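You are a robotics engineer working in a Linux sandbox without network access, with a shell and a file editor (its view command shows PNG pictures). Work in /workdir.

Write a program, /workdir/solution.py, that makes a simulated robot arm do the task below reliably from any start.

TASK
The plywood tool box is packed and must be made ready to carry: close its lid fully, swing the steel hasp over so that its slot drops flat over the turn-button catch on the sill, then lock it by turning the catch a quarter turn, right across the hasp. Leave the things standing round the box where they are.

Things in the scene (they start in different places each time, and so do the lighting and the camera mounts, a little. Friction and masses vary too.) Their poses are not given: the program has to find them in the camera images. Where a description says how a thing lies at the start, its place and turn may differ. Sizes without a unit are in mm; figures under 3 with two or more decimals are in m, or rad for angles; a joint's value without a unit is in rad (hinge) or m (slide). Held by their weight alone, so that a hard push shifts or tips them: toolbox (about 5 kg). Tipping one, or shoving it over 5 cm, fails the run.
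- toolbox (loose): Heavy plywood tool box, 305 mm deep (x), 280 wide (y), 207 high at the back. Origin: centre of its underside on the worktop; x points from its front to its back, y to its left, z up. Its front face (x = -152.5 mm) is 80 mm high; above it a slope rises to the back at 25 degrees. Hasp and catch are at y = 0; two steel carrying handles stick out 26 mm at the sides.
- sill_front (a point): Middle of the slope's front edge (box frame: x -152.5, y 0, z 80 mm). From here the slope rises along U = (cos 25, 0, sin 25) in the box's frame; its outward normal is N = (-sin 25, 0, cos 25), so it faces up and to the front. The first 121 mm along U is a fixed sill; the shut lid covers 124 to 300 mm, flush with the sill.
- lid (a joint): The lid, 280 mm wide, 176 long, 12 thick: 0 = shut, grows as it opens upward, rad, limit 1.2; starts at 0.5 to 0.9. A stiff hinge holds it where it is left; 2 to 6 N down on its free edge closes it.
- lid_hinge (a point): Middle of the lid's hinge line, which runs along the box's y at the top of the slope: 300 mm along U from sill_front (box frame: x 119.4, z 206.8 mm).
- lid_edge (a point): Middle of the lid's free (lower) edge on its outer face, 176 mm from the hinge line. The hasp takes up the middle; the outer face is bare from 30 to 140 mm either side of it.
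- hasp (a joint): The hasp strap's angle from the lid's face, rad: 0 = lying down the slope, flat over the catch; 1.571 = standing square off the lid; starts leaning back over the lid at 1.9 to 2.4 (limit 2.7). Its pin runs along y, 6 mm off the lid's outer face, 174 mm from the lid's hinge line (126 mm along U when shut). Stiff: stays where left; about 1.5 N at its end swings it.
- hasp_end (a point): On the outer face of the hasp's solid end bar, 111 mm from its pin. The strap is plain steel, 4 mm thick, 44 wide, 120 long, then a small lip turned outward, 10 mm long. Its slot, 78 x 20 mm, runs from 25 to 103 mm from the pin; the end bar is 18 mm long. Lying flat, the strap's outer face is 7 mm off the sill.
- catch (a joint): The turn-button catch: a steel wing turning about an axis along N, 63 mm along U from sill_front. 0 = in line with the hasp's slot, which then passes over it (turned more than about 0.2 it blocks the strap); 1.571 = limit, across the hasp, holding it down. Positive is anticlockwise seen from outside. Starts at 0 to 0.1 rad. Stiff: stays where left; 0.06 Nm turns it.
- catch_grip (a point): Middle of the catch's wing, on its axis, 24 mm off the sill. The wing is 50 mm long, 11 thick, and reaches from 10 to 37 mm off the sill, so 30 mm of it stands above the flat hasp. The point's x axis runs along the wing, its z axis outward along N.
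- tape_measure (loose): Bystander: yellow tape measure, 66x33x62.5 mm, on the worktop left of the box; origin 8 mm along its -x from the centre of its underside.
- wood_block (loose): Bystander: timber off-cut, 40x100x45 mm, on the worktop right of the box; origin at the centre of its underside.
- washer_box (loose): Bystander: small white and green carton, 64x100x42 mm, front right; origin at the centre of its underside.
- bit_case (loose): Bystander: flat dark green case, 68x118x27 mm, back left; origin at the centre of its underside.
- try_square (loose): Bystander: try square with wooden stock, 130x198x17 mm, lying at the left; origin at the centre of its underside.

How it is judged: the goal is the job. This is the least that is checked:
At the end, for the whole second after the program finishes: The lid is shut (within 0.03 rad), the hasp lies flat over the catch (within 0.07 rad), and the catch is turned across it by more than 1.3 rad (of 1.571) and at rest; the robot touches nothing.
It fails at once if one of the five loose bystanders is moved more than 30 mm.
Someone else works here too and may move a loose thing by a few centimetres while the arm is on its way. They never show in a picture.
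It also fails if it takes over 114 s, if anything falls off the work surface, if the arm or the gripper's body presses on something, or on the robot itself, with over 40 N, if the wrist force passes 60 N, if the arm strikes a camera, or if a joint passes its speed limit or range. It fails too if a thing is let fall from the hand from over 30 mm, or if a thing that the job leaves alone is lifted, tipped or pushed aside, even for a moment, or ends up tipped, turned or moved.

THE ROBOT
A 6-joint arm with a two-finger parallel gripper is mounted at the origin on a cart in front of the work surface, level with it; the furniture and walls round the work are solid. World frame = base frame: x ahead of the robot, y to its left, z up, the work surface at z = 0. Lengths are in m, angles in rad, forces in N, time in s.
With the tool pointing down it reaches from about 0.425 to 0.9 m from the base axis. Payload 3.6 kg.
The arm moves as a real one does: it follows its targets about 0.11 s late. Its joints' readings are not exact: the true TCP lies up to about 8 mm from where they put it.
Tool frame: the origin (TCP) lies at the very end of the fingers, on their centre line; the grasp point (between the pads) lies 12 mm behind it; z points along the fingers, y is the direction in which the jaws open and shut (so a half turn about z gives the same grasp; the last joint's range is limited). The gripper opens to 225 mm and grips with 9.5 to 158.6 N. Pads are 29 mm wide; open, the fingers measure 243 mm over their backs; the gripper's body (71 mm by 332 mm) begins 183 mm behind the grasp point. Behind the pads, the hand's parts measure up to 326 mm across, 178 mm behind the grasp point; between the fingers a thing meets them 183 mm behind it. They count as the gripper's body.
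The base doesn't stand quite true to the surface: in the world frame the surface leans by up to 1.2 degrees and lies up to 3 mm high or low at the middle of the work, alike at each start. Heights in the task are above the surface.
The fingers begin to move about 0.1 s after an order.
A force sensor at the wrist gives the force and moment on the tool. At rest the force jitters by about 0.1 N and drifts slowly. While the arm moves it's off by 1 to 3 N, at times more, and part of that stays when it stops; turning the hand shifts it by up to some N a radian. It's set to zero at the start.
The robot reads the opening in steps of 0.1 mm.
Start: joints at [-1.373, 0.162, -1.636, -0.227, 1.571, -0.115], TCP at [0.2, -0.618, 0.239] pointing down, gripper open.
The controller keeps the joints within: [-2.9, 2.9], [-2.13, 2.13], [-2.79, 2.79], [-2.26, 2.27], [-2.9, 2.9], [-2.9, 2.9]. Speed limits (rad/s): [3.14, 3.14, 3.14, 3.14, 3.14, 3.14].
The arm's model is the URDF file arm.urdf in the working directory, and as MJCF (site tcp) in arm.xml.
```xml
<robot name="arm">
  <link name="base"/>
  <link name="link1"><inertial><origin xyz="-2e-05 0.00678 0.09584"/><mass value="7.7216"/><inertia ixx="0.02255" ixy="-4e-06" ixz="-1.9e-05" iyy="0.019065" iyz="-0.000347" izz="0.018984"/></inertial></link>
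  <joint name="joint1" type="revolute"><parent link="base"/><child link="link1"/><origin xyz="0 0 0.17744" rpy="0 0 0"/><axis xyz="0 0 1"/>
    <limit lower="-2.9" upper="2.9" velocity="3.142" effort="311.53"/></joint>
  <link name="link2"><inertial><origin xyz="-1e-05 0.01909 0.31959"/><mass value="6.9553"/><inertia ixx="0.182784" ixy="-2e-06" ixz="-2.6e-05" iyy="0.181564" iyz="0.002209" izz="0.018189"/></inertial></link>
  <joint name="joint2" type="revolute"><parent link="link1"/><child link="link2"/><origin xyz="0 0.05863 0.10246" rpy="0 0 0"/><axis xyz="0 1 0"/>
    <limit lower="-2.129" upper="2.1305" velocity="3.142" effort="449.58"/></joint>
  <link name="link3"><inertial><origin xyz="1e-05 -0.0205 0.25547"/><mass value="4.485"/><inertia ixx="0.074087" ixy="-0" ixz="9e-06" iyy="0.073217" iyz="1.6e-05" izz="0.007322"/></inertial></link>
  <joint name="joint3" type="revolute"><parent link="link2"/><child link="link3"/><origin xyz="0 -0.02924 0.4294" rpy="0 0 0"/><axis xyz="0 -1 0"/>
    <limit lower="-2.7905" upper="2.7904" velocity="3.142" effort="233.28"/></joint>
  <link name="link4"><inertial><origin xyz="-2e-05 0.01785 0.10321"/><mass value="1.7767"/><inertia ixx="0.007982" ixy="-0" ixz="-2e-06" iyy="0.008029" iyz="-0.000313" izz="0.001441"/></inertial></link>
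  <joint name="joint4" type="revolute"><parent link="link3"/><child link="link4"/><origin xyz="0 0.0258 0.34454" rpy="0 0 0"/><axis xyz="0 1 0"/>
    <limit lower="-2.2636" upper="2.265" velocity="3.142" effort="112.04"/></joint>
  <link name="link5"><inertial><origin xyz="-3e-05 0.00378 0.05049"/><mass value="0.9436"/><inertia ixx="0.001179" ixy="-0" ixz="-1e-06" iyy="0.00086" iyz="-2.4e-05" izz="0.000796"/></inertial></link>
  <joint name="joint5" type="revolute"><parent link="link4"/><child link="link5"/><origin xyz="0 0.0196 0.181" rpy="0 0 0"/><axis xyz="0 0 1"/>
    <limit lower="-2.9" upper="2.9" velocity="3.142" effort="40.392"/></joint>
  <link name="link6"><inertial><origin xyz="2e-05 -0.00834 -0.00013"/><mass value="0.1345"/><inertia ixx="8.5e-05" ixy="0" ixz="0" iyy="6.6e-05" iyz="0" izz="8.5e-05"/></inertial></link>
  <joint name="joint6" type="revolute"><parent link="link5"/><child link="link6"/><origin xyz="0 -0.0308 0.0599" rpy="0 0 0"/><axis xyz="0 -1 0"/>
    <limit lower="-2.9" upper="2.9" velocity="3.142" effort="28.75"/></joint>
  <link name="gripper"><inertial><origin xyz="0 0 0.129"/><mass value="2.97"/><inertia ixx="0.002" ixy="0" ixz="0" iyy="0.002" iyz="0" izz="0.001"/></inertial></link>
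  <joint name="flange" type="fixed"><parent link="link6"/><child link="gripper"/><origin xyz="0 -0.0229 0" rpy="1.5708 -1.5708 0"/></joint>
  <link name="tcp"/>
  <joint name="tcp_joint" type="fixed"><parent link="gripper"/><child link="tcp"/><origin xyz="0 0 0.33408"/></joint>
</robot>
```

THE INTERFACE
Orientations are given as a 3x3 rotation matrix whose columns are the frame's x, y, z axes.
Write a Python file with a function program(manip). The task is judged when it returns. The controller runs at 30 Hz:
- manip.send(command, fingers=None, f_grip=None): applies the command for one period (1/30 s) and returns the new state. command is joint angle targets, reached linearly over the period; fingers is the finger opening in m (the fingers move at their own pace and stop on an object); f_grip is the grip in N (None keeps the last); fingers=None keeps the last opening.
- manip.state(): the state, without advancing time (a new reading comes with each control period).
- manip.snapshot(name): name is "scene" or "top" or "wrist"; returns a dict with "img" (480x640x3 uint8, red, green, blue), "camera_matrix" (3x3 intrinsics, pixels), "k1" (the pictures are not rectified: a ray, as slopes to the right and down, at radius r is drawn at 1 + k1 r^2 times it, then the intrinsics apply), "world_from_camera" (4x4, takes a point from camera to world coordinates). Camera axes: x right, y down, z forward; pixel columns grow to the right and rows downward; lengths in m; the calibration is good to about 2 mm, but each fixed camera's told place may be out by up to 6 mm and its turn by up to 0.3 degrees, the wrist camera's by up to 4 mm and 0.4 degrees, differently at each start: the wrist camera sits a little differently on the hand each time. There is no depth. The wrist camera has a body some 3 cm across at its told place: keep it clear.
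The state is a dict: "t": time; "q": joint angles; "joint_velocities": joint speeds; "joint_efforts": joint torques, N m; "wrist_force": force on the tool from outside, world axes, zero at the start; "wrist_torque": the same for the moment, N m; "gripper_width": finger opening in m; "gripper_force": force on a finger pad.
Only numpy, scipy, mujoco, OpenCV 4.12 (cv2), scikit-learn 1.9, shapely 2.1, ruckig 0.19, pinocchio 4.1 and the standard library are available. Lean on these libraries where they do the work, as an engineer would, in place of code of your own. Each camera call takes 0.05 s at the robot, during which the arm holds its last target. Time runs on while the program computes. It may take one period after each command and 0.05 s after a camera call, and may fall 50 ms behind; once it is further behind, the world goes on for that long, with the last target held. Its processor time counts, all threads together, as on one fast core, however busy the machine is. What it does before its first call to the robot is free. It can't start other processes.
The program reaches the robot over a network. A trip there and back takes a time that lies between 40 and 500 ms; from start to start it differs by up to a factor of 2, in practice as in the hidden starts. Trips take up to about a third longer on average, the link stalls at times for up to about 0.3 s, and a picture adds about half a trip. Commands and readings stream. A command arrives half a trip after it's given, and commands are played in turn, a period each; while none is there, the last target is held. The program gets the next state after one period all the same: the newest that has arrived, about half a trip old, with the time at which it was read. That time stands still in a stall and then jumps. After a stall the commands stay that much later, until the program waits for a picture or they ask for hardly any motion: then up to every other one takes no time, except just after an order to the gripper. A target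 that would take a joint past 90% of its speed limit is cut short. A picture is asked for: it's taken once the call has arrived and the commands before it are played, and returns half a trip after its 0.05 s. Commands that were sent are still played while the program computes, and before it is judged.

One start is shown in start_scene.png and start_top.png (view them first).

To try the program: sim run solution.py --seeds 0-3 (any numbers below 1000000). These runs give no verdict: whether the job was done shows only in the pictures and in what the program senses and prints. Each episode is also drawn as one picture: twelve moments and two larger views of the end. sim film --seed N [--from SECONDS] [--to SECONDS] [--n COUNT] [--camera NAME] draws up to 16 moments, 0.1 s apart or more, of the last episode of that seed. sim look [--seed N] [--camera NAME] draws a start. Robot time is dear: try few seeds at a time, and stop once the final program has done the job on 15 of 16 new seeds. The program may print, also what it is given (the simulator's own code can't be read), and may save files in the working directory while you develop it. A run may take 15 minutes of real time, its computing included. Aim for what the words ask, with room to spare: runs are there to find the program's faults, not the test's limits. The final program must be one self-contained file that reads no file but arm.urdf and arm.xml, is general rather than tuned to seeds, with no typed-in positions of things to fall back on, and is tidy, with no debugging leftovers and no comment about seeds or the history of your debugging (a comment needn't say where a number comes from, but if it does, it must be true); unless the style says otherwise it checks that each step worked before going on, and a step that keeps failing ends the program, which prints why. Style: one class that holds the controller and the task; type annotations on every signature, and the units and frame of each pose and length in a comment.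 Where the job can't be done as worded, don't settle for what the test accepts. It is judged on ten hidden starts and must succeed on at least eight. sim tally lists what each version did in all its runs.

```bash
cd /workdir; ls -la; cat arm.xml; sim --help; nproc
```

View /workdir/start_scene.png

View /workdir/start_top.png

```text
total 928
drwxr-xr-x  3 agent agent   4096 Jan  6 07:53 .
drwxr-xr-x 23 root  root    4096 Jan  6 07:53 ..
-rw-r--r--  1 agent agent   3061 Jan  1  1970 arm.urdf
-rw-r--r--  1 agent agent   2094 Jan  1  1970 arm.xml
drwxr-xr-x  2 agent agent   4096 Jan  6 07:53 pics
-rw-r--r--  1 agent agent 443509 Jan  1  1970 start_scene.png
-rw-r--r--  1 agent agent 480988 Jan  1  1970 start_top.png
<mujoco model="arm">
  <compiler angle="radian" eulerseq="XYZ"/>
  <worldbody>
    <body name="link1" pos="0 0 0.17744" euler="0 0 0">
      <joint name="joint1" axis="0 0 1" range="-2.9 2.9" armature="2.24"/>
      <inertial pos="-2e-05 0.00678 0.09584" mass="7.7216" fullinertia="0.02255 0.019065 0.018984 -4e-06 -1.9e-05 -0.000347"/>
      <body name="link2" pos="0 0.05863 0.10246" euler="0 0 0">
        <joint name="joint2" axis="0 1 0" range="-2.129 2.1305" armature="3.46"/>
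        <inertial pos="-1e-05 0.01909 0.31959" mass="6.9553" fullinertia="0.182784 0.181564 0.018189 -2e-06 -2.6e-05 0.002209"/>
        <body name="link3" pos="0 -0.02924 0.4294" euler="0 0 0">
          <joint name="joint3" axis="0 -1 0" range="-2.7905 2.7904" armature="1.23"/>
          <inertial pos="1e-05 -0.0205 0.25547" mass="4.485" fullinertia="0.074087 0.073217 0.007322 -0 9e-06 1.6e-05"/>
          <body name="link4" pos="0 0.0258 0.34454" euler="0 0 0">
            <joint name="joint4" axis="0 1 0" range="-2.2636 2.265" armature="0.76"/>
            <inertial pos="-2e-05 0.01785 0.10321" mass="1.7767" fullinertia="0.007982 0.008029 0.001441 -0 -2e-06 -0.000313"/>
            <body name="link5" pos="0 0.0196 0.181" euler="0 0 0">
              <joint name="joint5" axis="0 0 1" range="-2.9 2.9" armature="0.26"/>
              <inertial pos="-3e-05 0.00378 0.05049" mass="0.9436" fullinertia="0.001179 0.00086 0.000796 -0 -1e-06 -2.4e-05"/>
              <body name="link6" pos="0 -0.0308 0.0599" euler="0 0 0">
                <joint name="joint6" axis="0 -1 0" range="-2.9 2.9" armature="0.147"/>
                <inertial pos="2e-05 -0.00834 -0.00013" mass="0.1345" fullinertia="8.5e-05 6.6e-05 8.5e-05 0 0 0"/>
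                <body name="gripper" pos="0 -0.0229 0" euler="1.5708 -1.5708 0">
                  <inertial pos="0 0 0.129" mass="2.97" diaginertia="0.002 0.002 0.001"/>
                  <site name="tcp" pos="0 0 0.33408"/>
                </body>
              </body>
            </body>
          </body>
        </body>
      </body>
    </body>
  </worldbody>
</mujoco>usage: sim [-h] {run,look,film,tally} ...

positional arguments:
  {run,look,film,tally}

options:
  -h, --help            show this help message and exit
4
```

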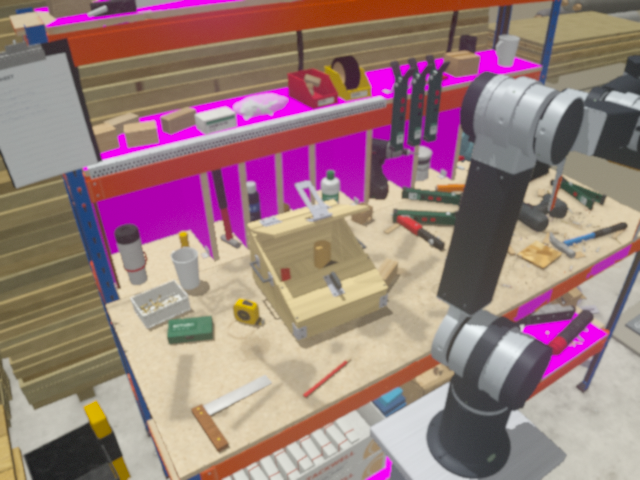

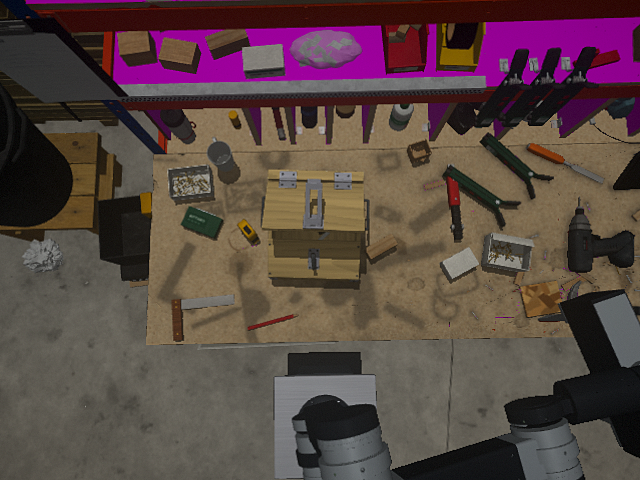

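```bash
cd /workdir; sim run --help; sim look --help; sim film --help; sim tally; ls pics; cat arm.urdf | head -5; python -c "import matplotlib; print(matplotlib.__version__)"; python --version
```

```bash
cd /workdir; mkdir -p data; cat > probe.py <<'E'
import numpy as np, pickle, time, cv2
def program(manip):
    s=manip.state(); print(s)
    d={}
    for n in ("scene","top","wrist"):
        d[n]=manip.snapshot(n); print(n, manip.state()['t'], {k:v for k,v in d[n].items() if k!='img'})
    d['s']=s
    pickle.dump(d,open('data/p_%d.pkl'%(time.time()*1000),'wb'))
E
sim run probe.py --seeds 0-3; ls data pics
```

```text
usage: sim run [-h] [--seeds SEEDS] [--film] program

positional arguments:
  program

options:
  -h, --help     show this help message and exit
  --seeds SEEDS
  --film
usage: sim look [-h] [--seed SEED] [--camera CAMERA]

options:
  -h, --help       show this help message and exit
  --seed SEED
  --camera CAMERA
usage: sim film [-h] [--seed SEED] [--from START] [--to STOP] [--n N]
                [--camera CAMERA]

options:
  -h, --help       show this help message and exit
  --seed SEED
  --from START
  --to STOP
  --n N
  --camera CAMERA
no runs yet
<robot name="arm">
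  <link name="base"/>
  <link name="link1"><inertial><origin xyz="-2e-05 0.00678 0.09584"/><mass value="7.7216"/><inertia ixx="0.02255" ixy="-4e-06" ixz="-1.9e-05" iyy="0.019065" iyz="-0.000347" izz="0.018984"/></inertial></link>
  <joint name="joint1" type="revolute"><parent link="base"/><child link="link1"/><origin xyz="0 0 0.17744" rpy="0 0 0"/><axis xyz="0 0 1"/>
    <limit lower="-2.9" upper="2.9" velocity="3.142" effort="311.53"/></joint>
Python 3.13.15
Traceback (most recent call last):
  File "<string>", line 1, in <module>
    import matplotlib; print(matplotlib.__version__)
    ^^^^^^^^^^^^^^^^^
ModuleNotFoundError: No module named 'matplotlib'
```

```text
seed 0: ran (2.55 s)
  peaks (forces smoothed over 0.04 s; joint_speed as a share of its limit): {'wrist_N': 0.27, 'joint_speed': 0.0}
  printed:
    {'t': 0.0, 'q': array([-1.37330329,  0.16183448, -1.63629198, -0.22642053,  1.57079918,
           -0.11531629]), 'joint_velocities': array([ 2.09730372e-04, -2.33867091e-04, -3.14316888e-04, -2.90690451e-04,
           -7.87153867e-04, -7.71972588e-05]), 'joint_efforts': array([-2.52678205e-01, -4.99659602e+01,  4.10467232e+01, -1.12265656e+01,
           -6.49210192e-03,  1.64935109e-02]), 'wrist_force': array([0., 0., 0.]), 'wrist_torque': array([-8.33814824e-05, -1.17320410e-03,  7.09683359e-04]), 'gripper_force': 0.0, 'gripper_width': 0.22484}
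    scene 0.2667 {'camera_matrix': array([[522.84467188,   0.        , 328.89633181],
           [  0.        , 522.84467188, 241.69211311],
           [  0.        ,   0.        ,   1.        ]]), 'k1': -0.10395122743448144, 'world_from_camera': array([[-0.5725361 , -0.46682266,  0.67400223, -0.38265877],
           [-0.81897386,  0.36425905, -0.44339278,  0.57533721],
           [-0.03852561, -0.80584859, -0.59086701,  1.00643332],
           [ 0.        ,  0.        ,  0.        ,  1.        ]])}
    top 0.725 {'camera_matrix': array([[474.4582192 ,   0.        , 317.13593702],
           [  0.        , 474.4582192 , 242.21001465],
           [  0.        ,   0.        ,   1.        ]]), 'k1': 0.01944102054725709, 'world_from_camera': array([[ 2.57669278e-03, -9.85232416e-01,  1.71202939e-01,
             3.35077073e-01],
           [-9.99834454e-01,  5.45457941e-04,  1.81870072e-02,
            -1.47613334e-02],
           [-1.80118130e-02, -1.71221459e-01, -9.85067910e-01,
             1.51052814e+00],
           [ 0.00000000e+00,  0.00000000e+00,  0.00000000e+00,
             1.00000000e+00]])}
    wrist 1.1417 {'camera_matrix': array([[420.3506597 ,   0.        , 317.49724486],
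           [  0.        , 420.3506597 , 239.19524026],
           [  0.        ,   0.        ,   1.        ]]), 'k1': 0.030491216456050473, 'world_from_camera': array([[-0.9513842 , -0.30046938, -0.06772187,  0.23294921],
           [-0.30800426,  0.92896349,  0.20532953, -0.7012298 ],
           [ 0.0012159 ,  0.2162059 , -0.97634703,  0.5314721 ],
           [ 0.        ,  0.        ,  0.        ,  1.        ]])}
seed 1: ran (3.18 s)
  peaks (forces smoothed over 0.04 s; joint_speed as a share of its limit): {'wrist_N': 0.27, 'joint_speed': 0.0}
  printed:
    {'t': 0.0, 'q': array([-1.37329556,  0.16184156, -1.63630275, -0.22642823,  1.57080136,
           -0.11529585]), 'joint_velocities': array([-3.34641175e-04,  1.49876884e-04, -1.98211821e-04,  4.17484775e-06,
            7.27662228e-04,  6.09674621e-04]), 'joint_efforts': array([-2.43725633e-01, -5.00200964e+01,  4.10671561e+01, -1.12204346e+01,
            3.91282117e-02,  3.84248634e-02]), 'wrist_force': array([0., 0., 0.]), 'wrist_torque': array([0.0135981 , 0.00906488, 0.00512391]), 'gripper_force': 0.0, 'gripper_width': 0.22484}
    scene 0.4083 {'camera_matrix': array([[522.84467188,   0.        , 328.89633181],
           [  0.        , 522.84467188, 241.69211311],
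           [  0.        ,   0.        ,   1.        ]]), 'k1': -0.10395122743448144, 'world_from_camera': array([[-0.54135797, -0.48539583,  0.68652927, -0.36647973],
           [-0.8405372 ,  0.33254419, -0.42768162,  0.59366459],
           [-0.02070645, -0.80858225, -0.5880187 ,  1.00942944],
           [ 0.        ,  0.        ,  0.        ,  1.        ]])}
    top 1.0667 {'camera_matrix': array([[474.4582192 ,   0.        , 317.13593702],
           [  0.        , 474.4582192 , 242.21001465],
           [  0.        ,   0.        ,   1.        ]]), 'k1': 0.01944102054725709, 'world_from_camera': array([[-0.0191247 , -0.98895783,  0.14695799,  0.33484044],
           [-0.9996824 ,  0.02132712,  0.0134256 , -0.02535881],
           [-0.01641154, -0.14665456, -0.98905162,  1.50582915],
           [ 0.        ,  0.        ,  0.        ,  1.        ]])}
    wrist 1.675 {'camera_matrix': array([[420.3506597 ,   0.        , 317.49724486],
           [  0.        , 420.3506597 , 239.19524026],
           [  0.        ,   0.        ,   1.        ]]), 'k1': 0.030491216456050473, 'world_from_camera': array([[-0.9513842 , -0.30046939, -0.0677218 ,  0.23295143],
           [-0.30800426,  0.92896342,  0.20532985, -0.70122922],
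           [ 0.00121574,  0.21620618, -0.97634697,  0.5314742 ],
           [ 0.        ,  0.        ,  0.        ,  1.        ]])}
seed 2: ran (2.98 s)
  peaks (forces smoothed over 0.04 s; joint_speed as a share of its limit): {'wrist_N': 0.27, 'joint_speed': 0.0}
  printed:
    {'t': 0.0, 'q': array([-1.37328516,  0.16184183, -1.63629778, -0.22642125,  1.57079295,
           -0.11528965]), 'joint_velocities': array([-0.00043281, -0.00034161,  0.00097461,  0.00032096,  0.00034622,
           -0.00065603]), 'joint_efforts': array([-2.52529896e-01, -5.00564873e+01,  4.10451099e+01, -1.12273886e+01,
           -2.74606217e-03, -2.97583168e-02]), 'wrist_force': array([0., 0., 0.]), 'wrist_torque': array([-0.00020875,  0.00197551,  0.00148972]), 'gripper_force': 0.0, 'gripper_width': 0.22484}
    scene 0.375 {'camera_matrix': array([[522.84467188,   0.        , 328.89633181],
           [  0.        , 522.84467188, 241.69211311],
           [  0.        ,   0.        ,   1.        ]]), 'k1': -0.10395122743448144, 'world_from_camera': array([[-0.54780678, -0.48884531,  0.67892415, -0.38729964],
           [-0.83647049,  0.33458887, -0.43401314,  0.57486292],
           [-0.01499518, -0.80565535, -0.59219473,  1.01503067],
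           [ 0.        ,  0.        ,  0.        ,  1.        ]])}
    top 0.9083 {'camera_matrix': array([[474.4582192 ,   0.        , 317.13593702],
           [  0.        , 474.4582192 , 242.21001465],
           [  0.        ,   0.        ,   1.        ]]), 'k1': 0.01944102054725709, 'world_from_camera': array([[-0.02910904, -0.98556833,  0.1667565 ,  0.32119308],
           [-0.99918481,  0.03335818,  0.02273651, -0.03346766],
           [-0.02797108, -0.16595872, -0.98573593,  1.53457794],
           [ 0.        ,  0.        ,  0.        ,  1.        ]])}
    wrist 1.4917 {'camera_matrix': array([[420.3506597 ,   0.        , 317.49724486],
           [  0.        , 420.3506597 , 239.19524026],
           [  0.        ,   0.        ,   1.        ]]), 'k1': 0.030491216456050473, 'world_from_camera': array([[-0.95138423, -0.3004693 , -0.06772185,  0.23295303],
           [-0.30800417,  0.92896348,  0.20532971, -0.70122474],
           [ 0.00121585,  0.21620605, -0.976347  ,  0.53147652],
           [ 0.        ,  0.        ,  0.        ,  1.        ]])}
seed 3: ran (2.48 s)
  peaks (forces smoothed over 0.04 s; joint_speed as a share of its limit): {'wrist_N': 0.27, 'joint_speed': 0.0}
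  printed:
    {'t': 0.0, 'q': array([-1.37329266,  0.16184043, -1.6363055 , -0.22642213,  1.57081176,
           -0.11529992]), 'joint_velocities': array([-0.00056245,  0.00040443,  0.00056016,  0.00047766, -0.00028628,
           -0.00047117]), 'joint_efforts': array([-2.87083181e-01, -5.01176276e+01,  4.10358091e+01, -1.11810721e+01,
            1.67353870e-02, -5.94044878e-03]), 'wrist_force': array([0., 0., 0.]), 'wrist_torque': array([-0.01070503,  0.0016767 ,  0.00816071]), 'gripper_force': 0.0, 'gripper_width': 0.22484}
    scene 0.2917 {'camera_matrix': array([[522.84467188,   0.        , 328.89633181],
           [  0.        , 522.84467188, 241.69211311],
           [  0.        ,   0.        ,   1.        ]]), 'k1': -0.10395122743448144, 'world_from_camera': array([[-0.52924896, -0.50119818,  0.68461371, -0.37773442],
           [-0.84845512,  0.30843443, -0.43010709,  0.58645045],
           [ 0.00441045, -0.80849773, -0.58848276,  1.0195038 ],
           [ 0.        ,  0.        ,  0.        ,  1.        ]])}
    top 0.6833 {'camera_matrix': array([[474.4582192 ,   0.        , 317.13593702],
           [  0.        , 474.4582192 , 242.21001465],
           [  0.        ,   0.        ,   1.        ]]), 'k1': 0.01944102054725709, 'world_from_camera': array([[-0.0124023 , -0.98798086,  0.15407792,  0.33642907],
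           [-0.99961172,  0.01609546,  0.02274513, -0.03379018],
           [-0.0249517 , -0.153736  , -0.98779687,  1.52944455],
           [ 0.        ,  0.        ,  0.        ,  1.        ]])}
    wrist 1.05 {'camera_matrix': array([[420.3506597 ,   0.        , 317.49724486],
           [  0.        , 420.3506597 , 239.19524026],
           [  0.        ,   0.        ,   1.        ]]), 'k1': 0.030491216456050473, 'world_from_camera': array([[-0.9513842 , -0.30046935, -0.06772201,  0.23295036],
           [-0.30800425,  0.92896347,  0.20532963, -0.70122872],
           [ 0.00121601,  0.21620604, -0.976347  ,  0.53147339],
           [ 0.        ,  0.        ,  0.        ,  1.        ]])}
4 run
data:
p_1799222058014.pkl
p_1799222058100.pkl
p_1799222058428.pkl
p_1799222058485.pkl

pics:
```

```bash
cd /workdir; ls -la pics . | head -30; cat > v.py <<'E'
import pickle,glob,cv2,numpy as np
fs=sorted(glob.glob('data/p_*.pkl'))
rows=[]
for f in fs:
    d=pickle.load(open(f,'rb'))
    rows.append(np.vstack([cv2.resize(d['top']['img'][110:350,200:440],(480,480),interpolation=cv2.INTER_CUBIC),cv2.resize(d['scene']['img'][130:370,200:440],(480,480),interpolation=cv2.INTER_CUBIC)]))
cv2.imwrite('a.png',np.hstack(rows)[...,::-1])
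cv2.imwrite('b.png',d['wrist']['img'][...,::-1])
E
python v.py; sim look --seed 5; sim look --seed 6 --camera top
```

View /workdir/a.png

View /workdir/b.png

```text
.:
total 936
drwxr-xr-x  4 agent agent   4096 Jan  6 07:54 .
drwxr-xr-x 23 root  root    4096 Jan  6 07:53 ..
-rw-r--r--  1 agent agent   3061 Jan  1  1970 arm.urdf
-rw-r--r--  1 agent agent   2094 Jan  1  1970 arm.xml
drwxr-xr-x  2 agent agent   4096 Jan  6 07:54 data
drwxr-xr-x  2 agent agent   4096 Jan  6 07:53 pics
-rw-r--r--  1 agent agent    317 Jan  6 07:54 probe.py
-rw-r--r--  1 agent agent 443509 Jan  1  1970 start_scene.png
-rw-r--r--  1 agent agent 480988 Jan  1  1970 start_top.png

pics:
total 8
drwxr-xr-x 2 agent agent 4096 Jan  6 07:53 .
drwxr-xr-x 4 agent agent 4096 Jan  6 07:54 ..
picture: /workdir/pics/look_1.png
picture: /workdir/pics/look_2.png
```

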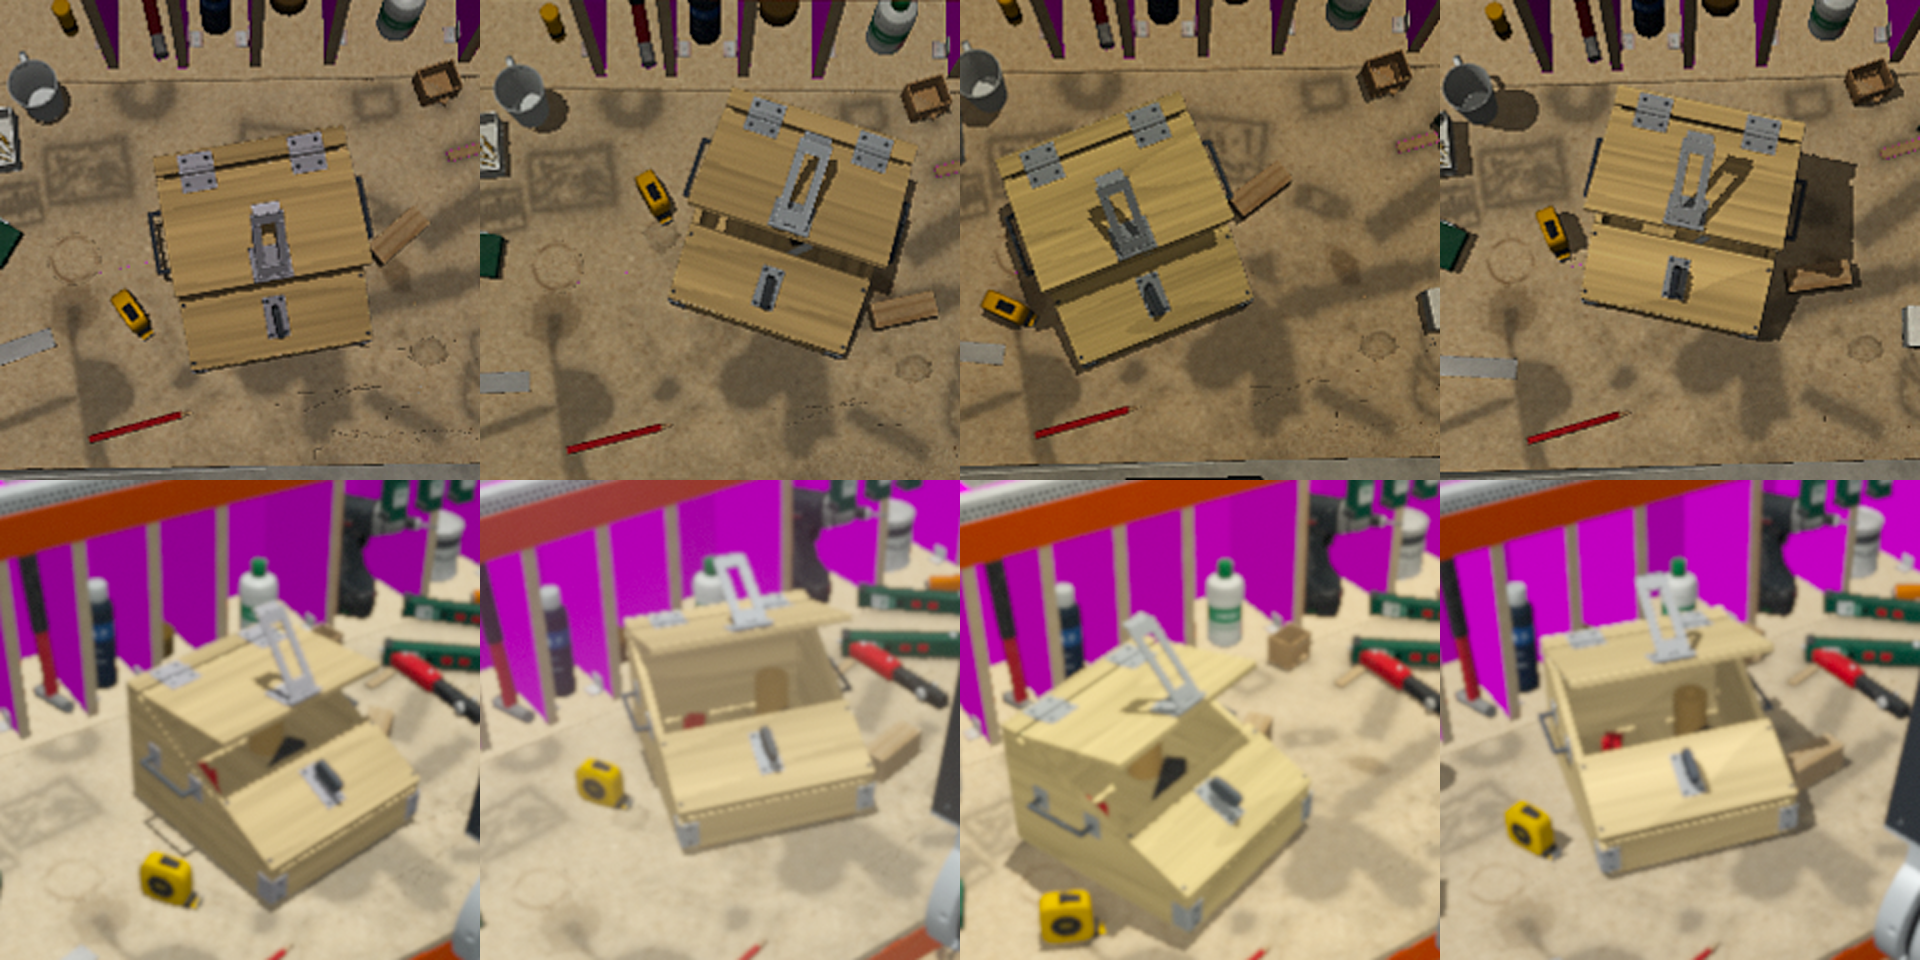

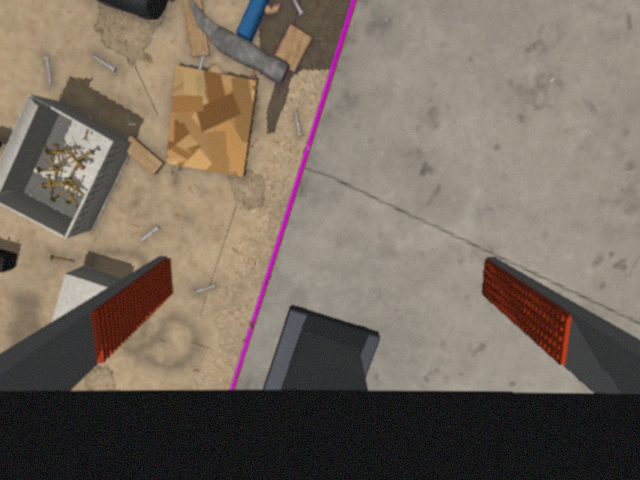

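```bash
cd /workdir; cat > g.py <<'E'
import pickle,glob,cv2,numpy as np,mujoco
np.set_printoptions(precision=4,suppress=True)
m=mujoco.MjModel.from_xml_path('arm.xml');D=mujoco.MjData(m)
def fk(q):
    D.qpos[:]=q;mujoco.mj_kinematics(m,D);T=np.eye(4);T[:3,:3]=D.site_xmat[0].reshape(3,3);T[:3,3]=D.site_xpos[0];return T
fs=sorted(glob.glob('data/p_*.pkl'))
for f in fs:
    d=pickle.load(open(f,'rb'))
    T=fk(d['s']['q']);print(np.linalg.inv(T)@d['wrist']['world_from_camera'])
print(T, D.xpos)
d=pickle.load(open(fs[0],'rb'))
cv2.imwrite('a.png',np.vstack([cv2.resize(d[k]['img'],None,fx=2,fy=2,interpolation=cv2.INTER_CUBIC) for k in('top','scene')])[...,::-1])
cv2.imwrite('b.png',np.vstack([np.hstack([pickle.load(open(f,'rb'))['wrist']['img'] for f in fs[i:i+2]]) for i in (0,2)])[...,::-1])
E
python g.py
```

View /workdir/a.png

View /workdir/b.png

View /workdir/pics/look_1.png

```text
[[ 0.0003 -0.9765 -0.2153  0.0889]
 [ 1.     -0.      0.0014 -0.0058]
 [-0.0013 -0.2153  0.9765 -0.2935]
 [ 0.      0.      0.      1.    ]]
[[ 0.0003 -0.9765 -0.2153  0.0889]
 [ 1.     -0.      0.0014 -0.0059]
 [-0.0013 -0.2153  0.9765 -0.2935]
 [ 0.      0.      0.      1.    ]]
[[ 0.0003 -0.9765 -0.2153  0.0889]
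 [ 1.      0.      0.0014 -0.0059]
 [-0.0013 -0.2153  0.9765 -0.2935]
 [ 0.      0.      0.      1.    ]]
[[ 0.0003 -0.9765 -0.2153  0.0889]
 [ 1.      0.      0.0014 -0.0058]
 [-0.0013 -0.2153  0.9765 -0.2935]
 [ 0.      0.      0.      1.    ]]
[[ 0.3077 -0.9515 -0.0002  0.2   ]
 [-0.9515 -0.3077  0.0009 -0.6182]
 [-0.0009 -0.0001 -1.      0.238 ]
 [ 0.      0.      0.      1.    ]] [[ 0.      0.      0.    ]
 [ 0.      0.      0.1774]
 [ 0.0575  0.0115  0.2799]
 [ 0.0424 -0.0621  0.7037]
 [ 0.1336 -0.3862  0.626 ]
 [ 0.1883 -0.5598  0.6259]
 [ 0.2    -0.6185  0.595 ]
 [ 0.2    -0.6185  0.5721]]
```

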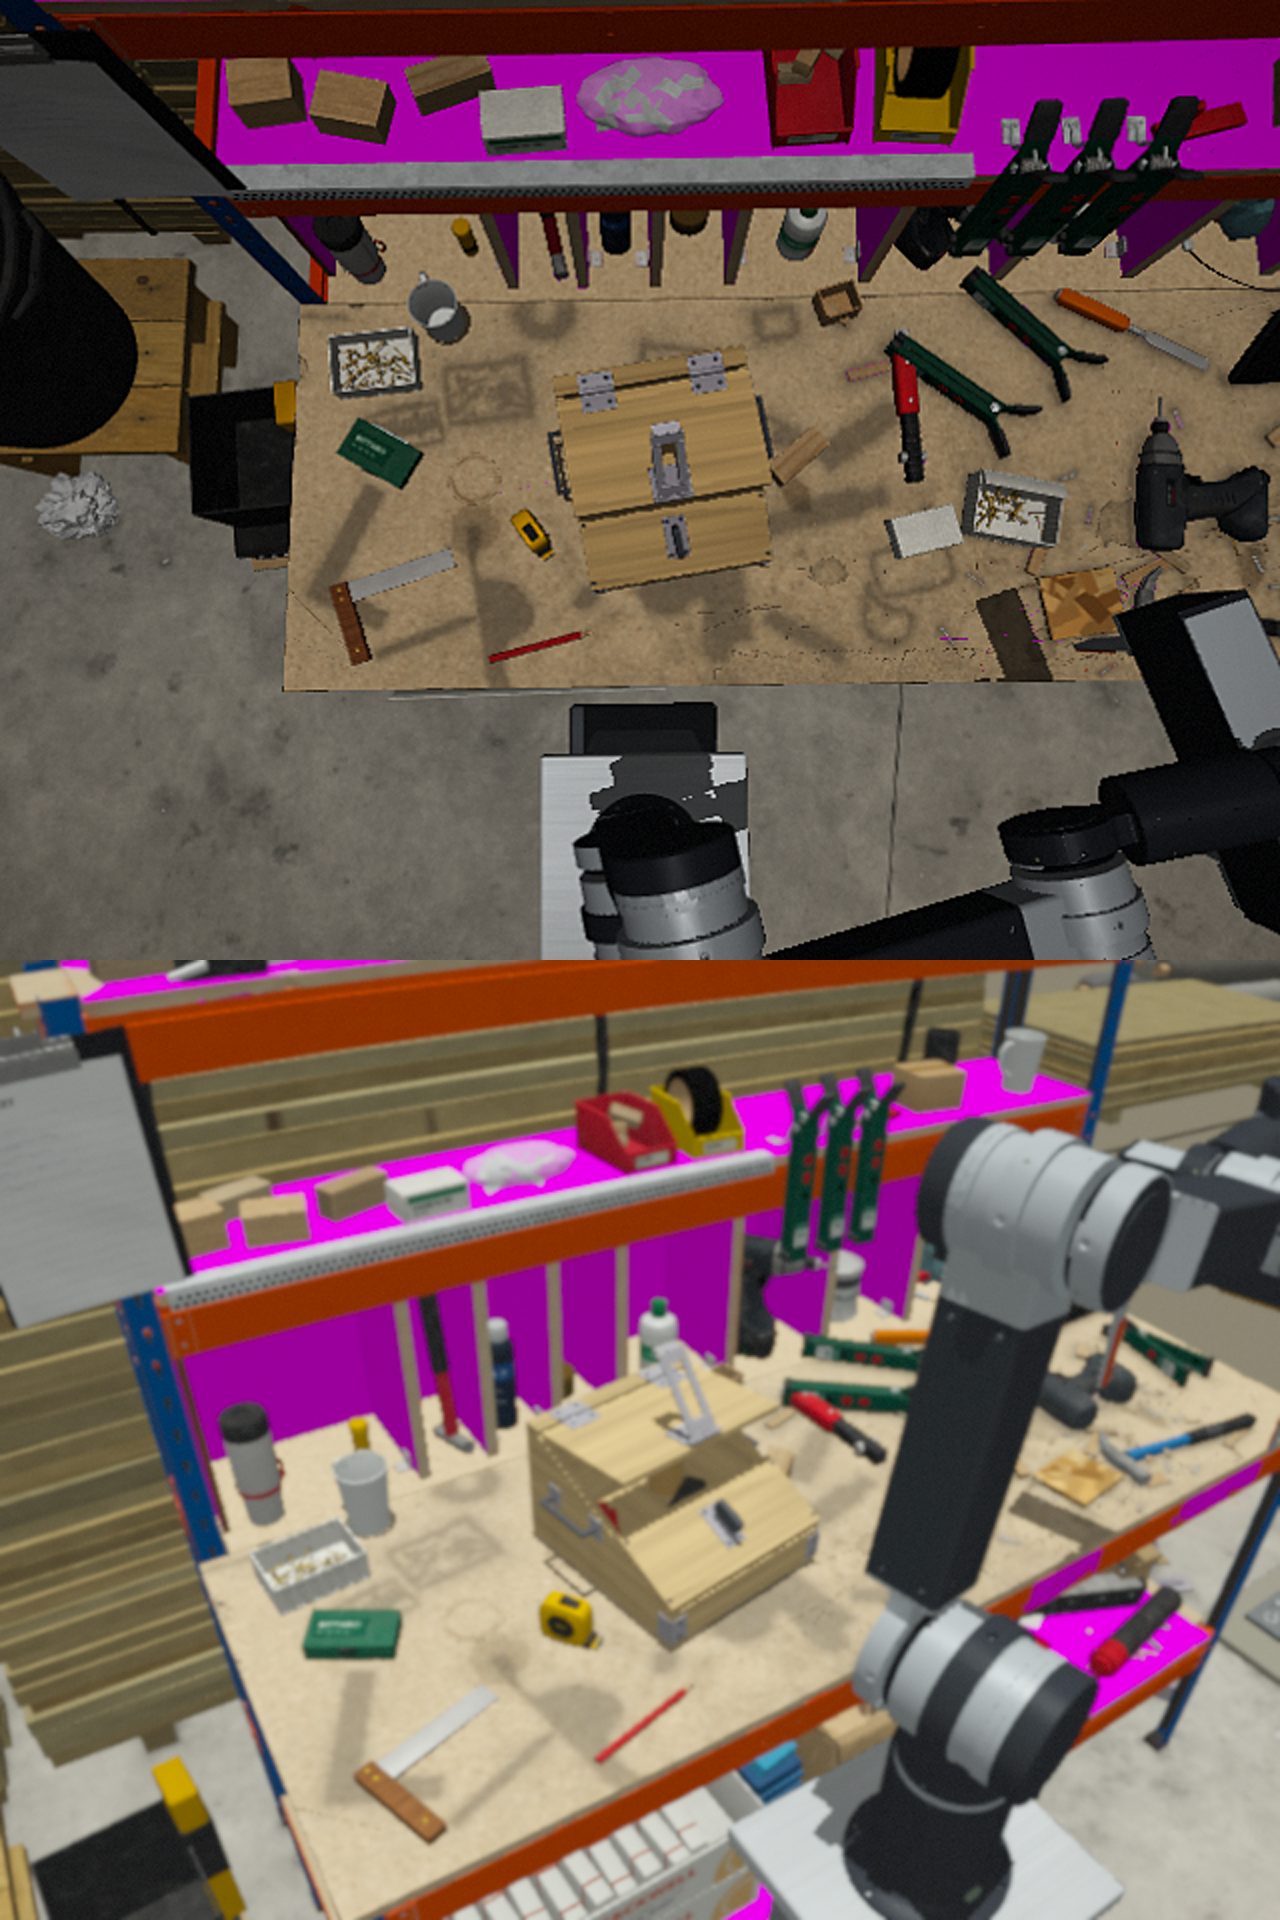

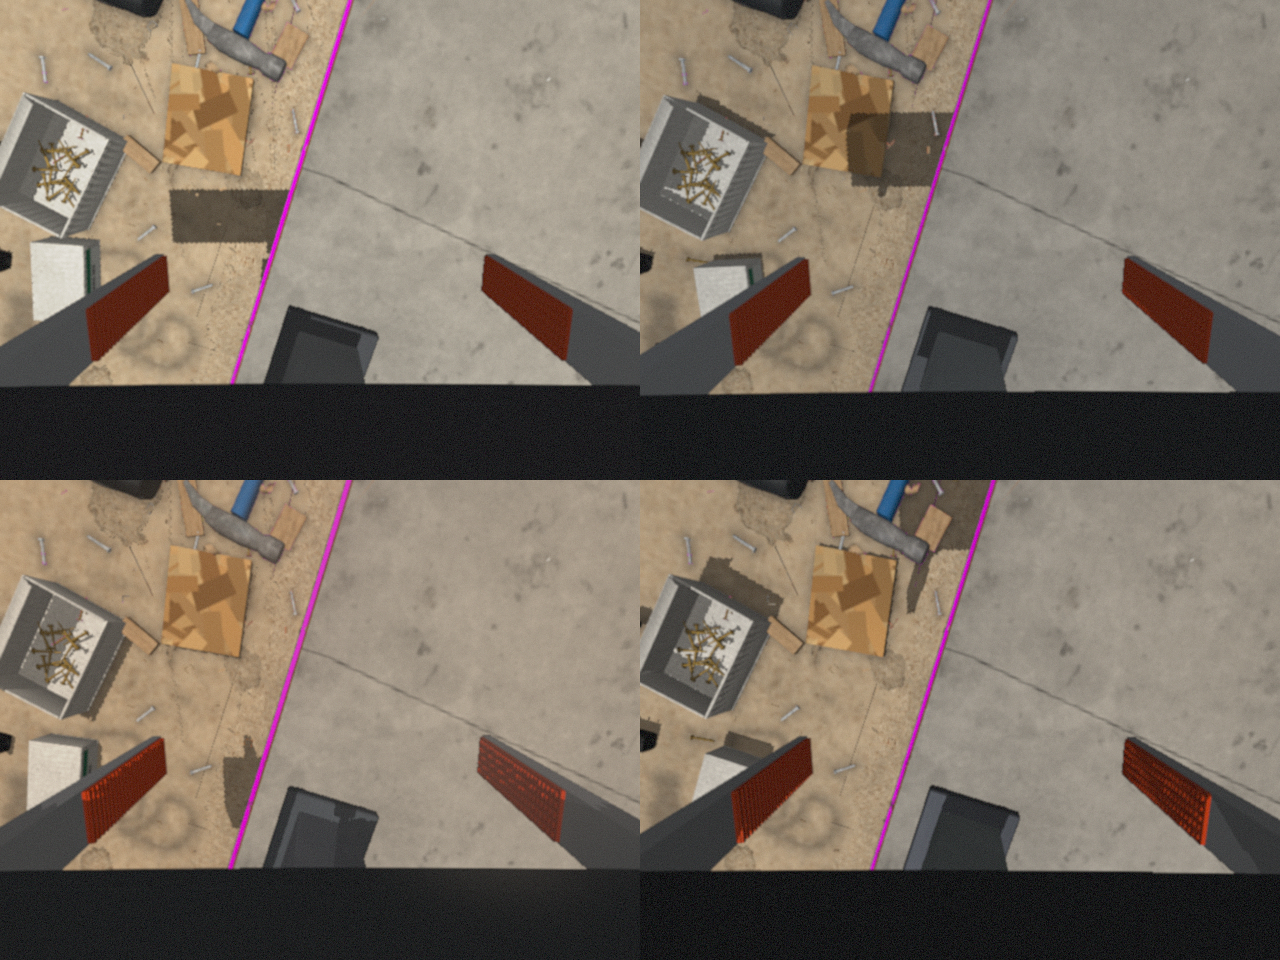

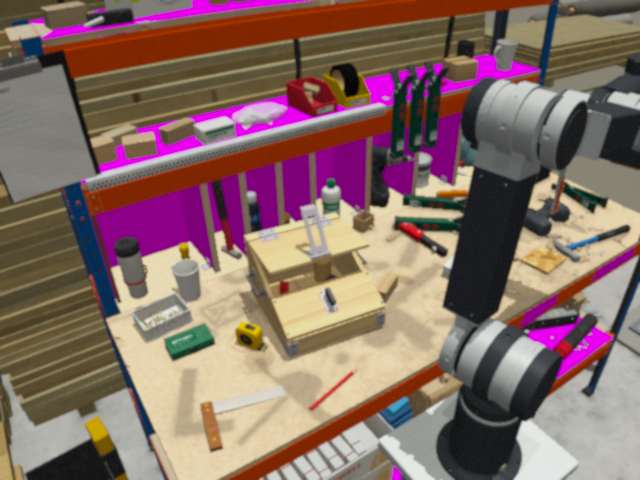

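```bash
cd /workdir; cat > kin.py <<'E'
import numpy as np, mujoco, cv2
from scipy.spatial.transform import Rotation as Rot
np.set_printoptions(precision=4,suppress=True,linewidth=160)
m=mujoco.MjModel.from_xml_path('arm.xml');D=mujoco.MjData(m)
def fk(q):
    D.qpos[:]=q;mujoco.mj_kinematics(m,D);T=np.eye(4);T[:3,:3]=D.site_xmat[0].reshape(3,3);T[:3,3]=D.site_xpos[0];return T
def ik(p,R,q):
    q=np.array(q,float);J=np.zeros((6,6))
    for i in range(200):
        T=fk(q);e=np.r_[p-T[:3,3],Rot.from_matrix(R@T[:3,:3].T).as_rotvec()]
        if np.abs(e).max()<1e-6:return q
        mujoco.mj_comPos(m,D);mujoco.mj_jacSite(m,D,J[:3],J[3:],0)
        dq=np.linalg.solve(J.T@J+1e-5*np.eye(6),J.T@e);q+=dq*min(1,.2/np.abs(dq).max())
    return None
def tool(tilt,spin,roll=0):
    return Rot.from_euler('x',roll).as_matrix()@Rot.from_euler('y',-tilt).as_matrix()@np.diag([1.,-1,-1])@Rot.from_euler('z',spin).as_matrix()
Q0=np.array([0,0.16,-1.636,-0.227,1.571,0])
def proj(s,P):
    T=s['world_from_camera'];c=(P-T[:3,3])@T[:3,:3];u=c[...,:2]/c[...,2:];u=u*(1+s['k1']*(u**2).sum(-1,keepdims=True));K=s['camera_matrix'];return u*K[0,0]+K[:2,2]
def ray(s,px):
    K=s['camera_matrix'];d=(np.array(px,float)-K[:2,2])/K[0,0];u=d.copy()
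    for i in range(10):u=d/(1+s['k1']*(u**2).sum())
    T=s['world_from_camera'];return T[:3,3],T[:3,:3]@np.r_[u,1]
def tri(*a):
    A=np.zeros((3,3));b=np.zeros(3)
    for o,d in a:
        d=d/np.linalg.norm(d);M=np.eye(3)-np.outer(d,d);A+=M;b+=M@o
    return np.linalg.solve(A,b)
E
cat > g.py <<'E'
from kin import *
import pickle,glob
fs=sorted(glob.glob('data/p_*.pkl'))
d=pickle.load(open(fs[0],'rb'))
t,s=d['top'],d['scene']
print('shelf strip right',tri(ray(t,(486,85)),ray(s,(386,101))))
print('shelf strip left',tri(ray(t,(116,98)),ray(s,(84,170))))
print('clamp',tri(ray(t,(484,125)),ray(s,(398,150))))
for i,(px) in enumerate([(338,268),(343,254),(296,258),(319,249)]):
    pass
for f,px in zip(fs,[(278,318),(288,290),(193,297),(240,278)]):
    d=pickle.load(open(f,'rb'));o,r=ray(d['top'],(200+px[0]/2,110+px[1]/2));print('catch',o+r*(0.13-o[2])/r[2])
for x in (.44,.48,.52,.56):
    for tl in (0,10,15,20,25):
        print(x,tl,ik(np.array([x,0,.125]),tool(np.radians(tl),0),Q0))
E
python g.py
```

```text
shelf strip right [ 0.9047 -0.4357  0.3995]
shelf strip left [0.8876 0.4986 0.4173]
clamp [ 0.8737 -0.4821  0.2247]
catch [ 0.4735 -0.0652  0.13  ]
catch [ 0.5368 -0.0683  0.13  ]
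catch [0.4925 0.0545 0.13  ]
catch [ 0.5379 -0.009   0.13  ]
0.44 0 [-0.1708 -0.2298 -2.3682 -0.5676  1.5708 -0.1708]
0.44 10 [-0.2021 -0.3235 -2.5912 -0.868   1.6056 -0.1991]
0.44 15 [-0.222  -0.339  -2.7059 -1.0518  1.6278 -0.2147]
0.44 20 [-0.2458 -0.307  -2.8266 -1.2882  1.6541 -0.2315]
0.44 25 [-0.2743 -0.147  -2.967  -1.6711  1.6855 -0.2497]
0.48 0 [-0.1564 -0.1212 -2.2879 -0.5959  1.5708 -0.1565]
0.48 10 [-0.1822 -0.1946 -2.5179 -0.9241  1.6023 -0.1795]
0.48 15 [-0.1983 -0.1962 -2.6342 -1.124   1.6218 -0.1917]
0.48 20 [-0.217  -0.151  -2.7536 -1.3733  1.6445 -0.2043]
0.48 25 [-0.2389 -0.0081 -2.8818 -1.7284  1.6709 -0.2172]
0.52 0 [-0.1443 -0.0218 -2.1992 -0.6066  1.5708 -0.1443]
0.52 10 [-0.166  -0.0839 -2.4341 -0.9516  1.5995 -0.1635]
0.52 15 [-0.1792 -0.08   -2.5503 -1.1573  1.6169 -0.1732]
0.52 20 [-0.1943 -0.035  -2.6664 -1.4036  1.6369 -0.1828]
0.52 25 [-0.2116  0.0808 -2.7835 -1.7213  1.6597 -0.1923]
0.56 0 [-0.134   0.0707 -2.1033 -0.6032  1.5708 -0.134 ]
0.56 10 [-0.1524  0.0142 -2.3424 -0.9584  1.5972 -0.1501]
0.56 15 [-0.1634  0.019  -2.4581 -1.1648  1.6129 -0.158 ]
0.56 20 [-0.1759  0.059  -2.571  -1.4033  1.6307 -0.1655]
0.56 25 [-0.1899  0.1522 -2.6801 -1.6909  1.6507 -0.1725]
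```

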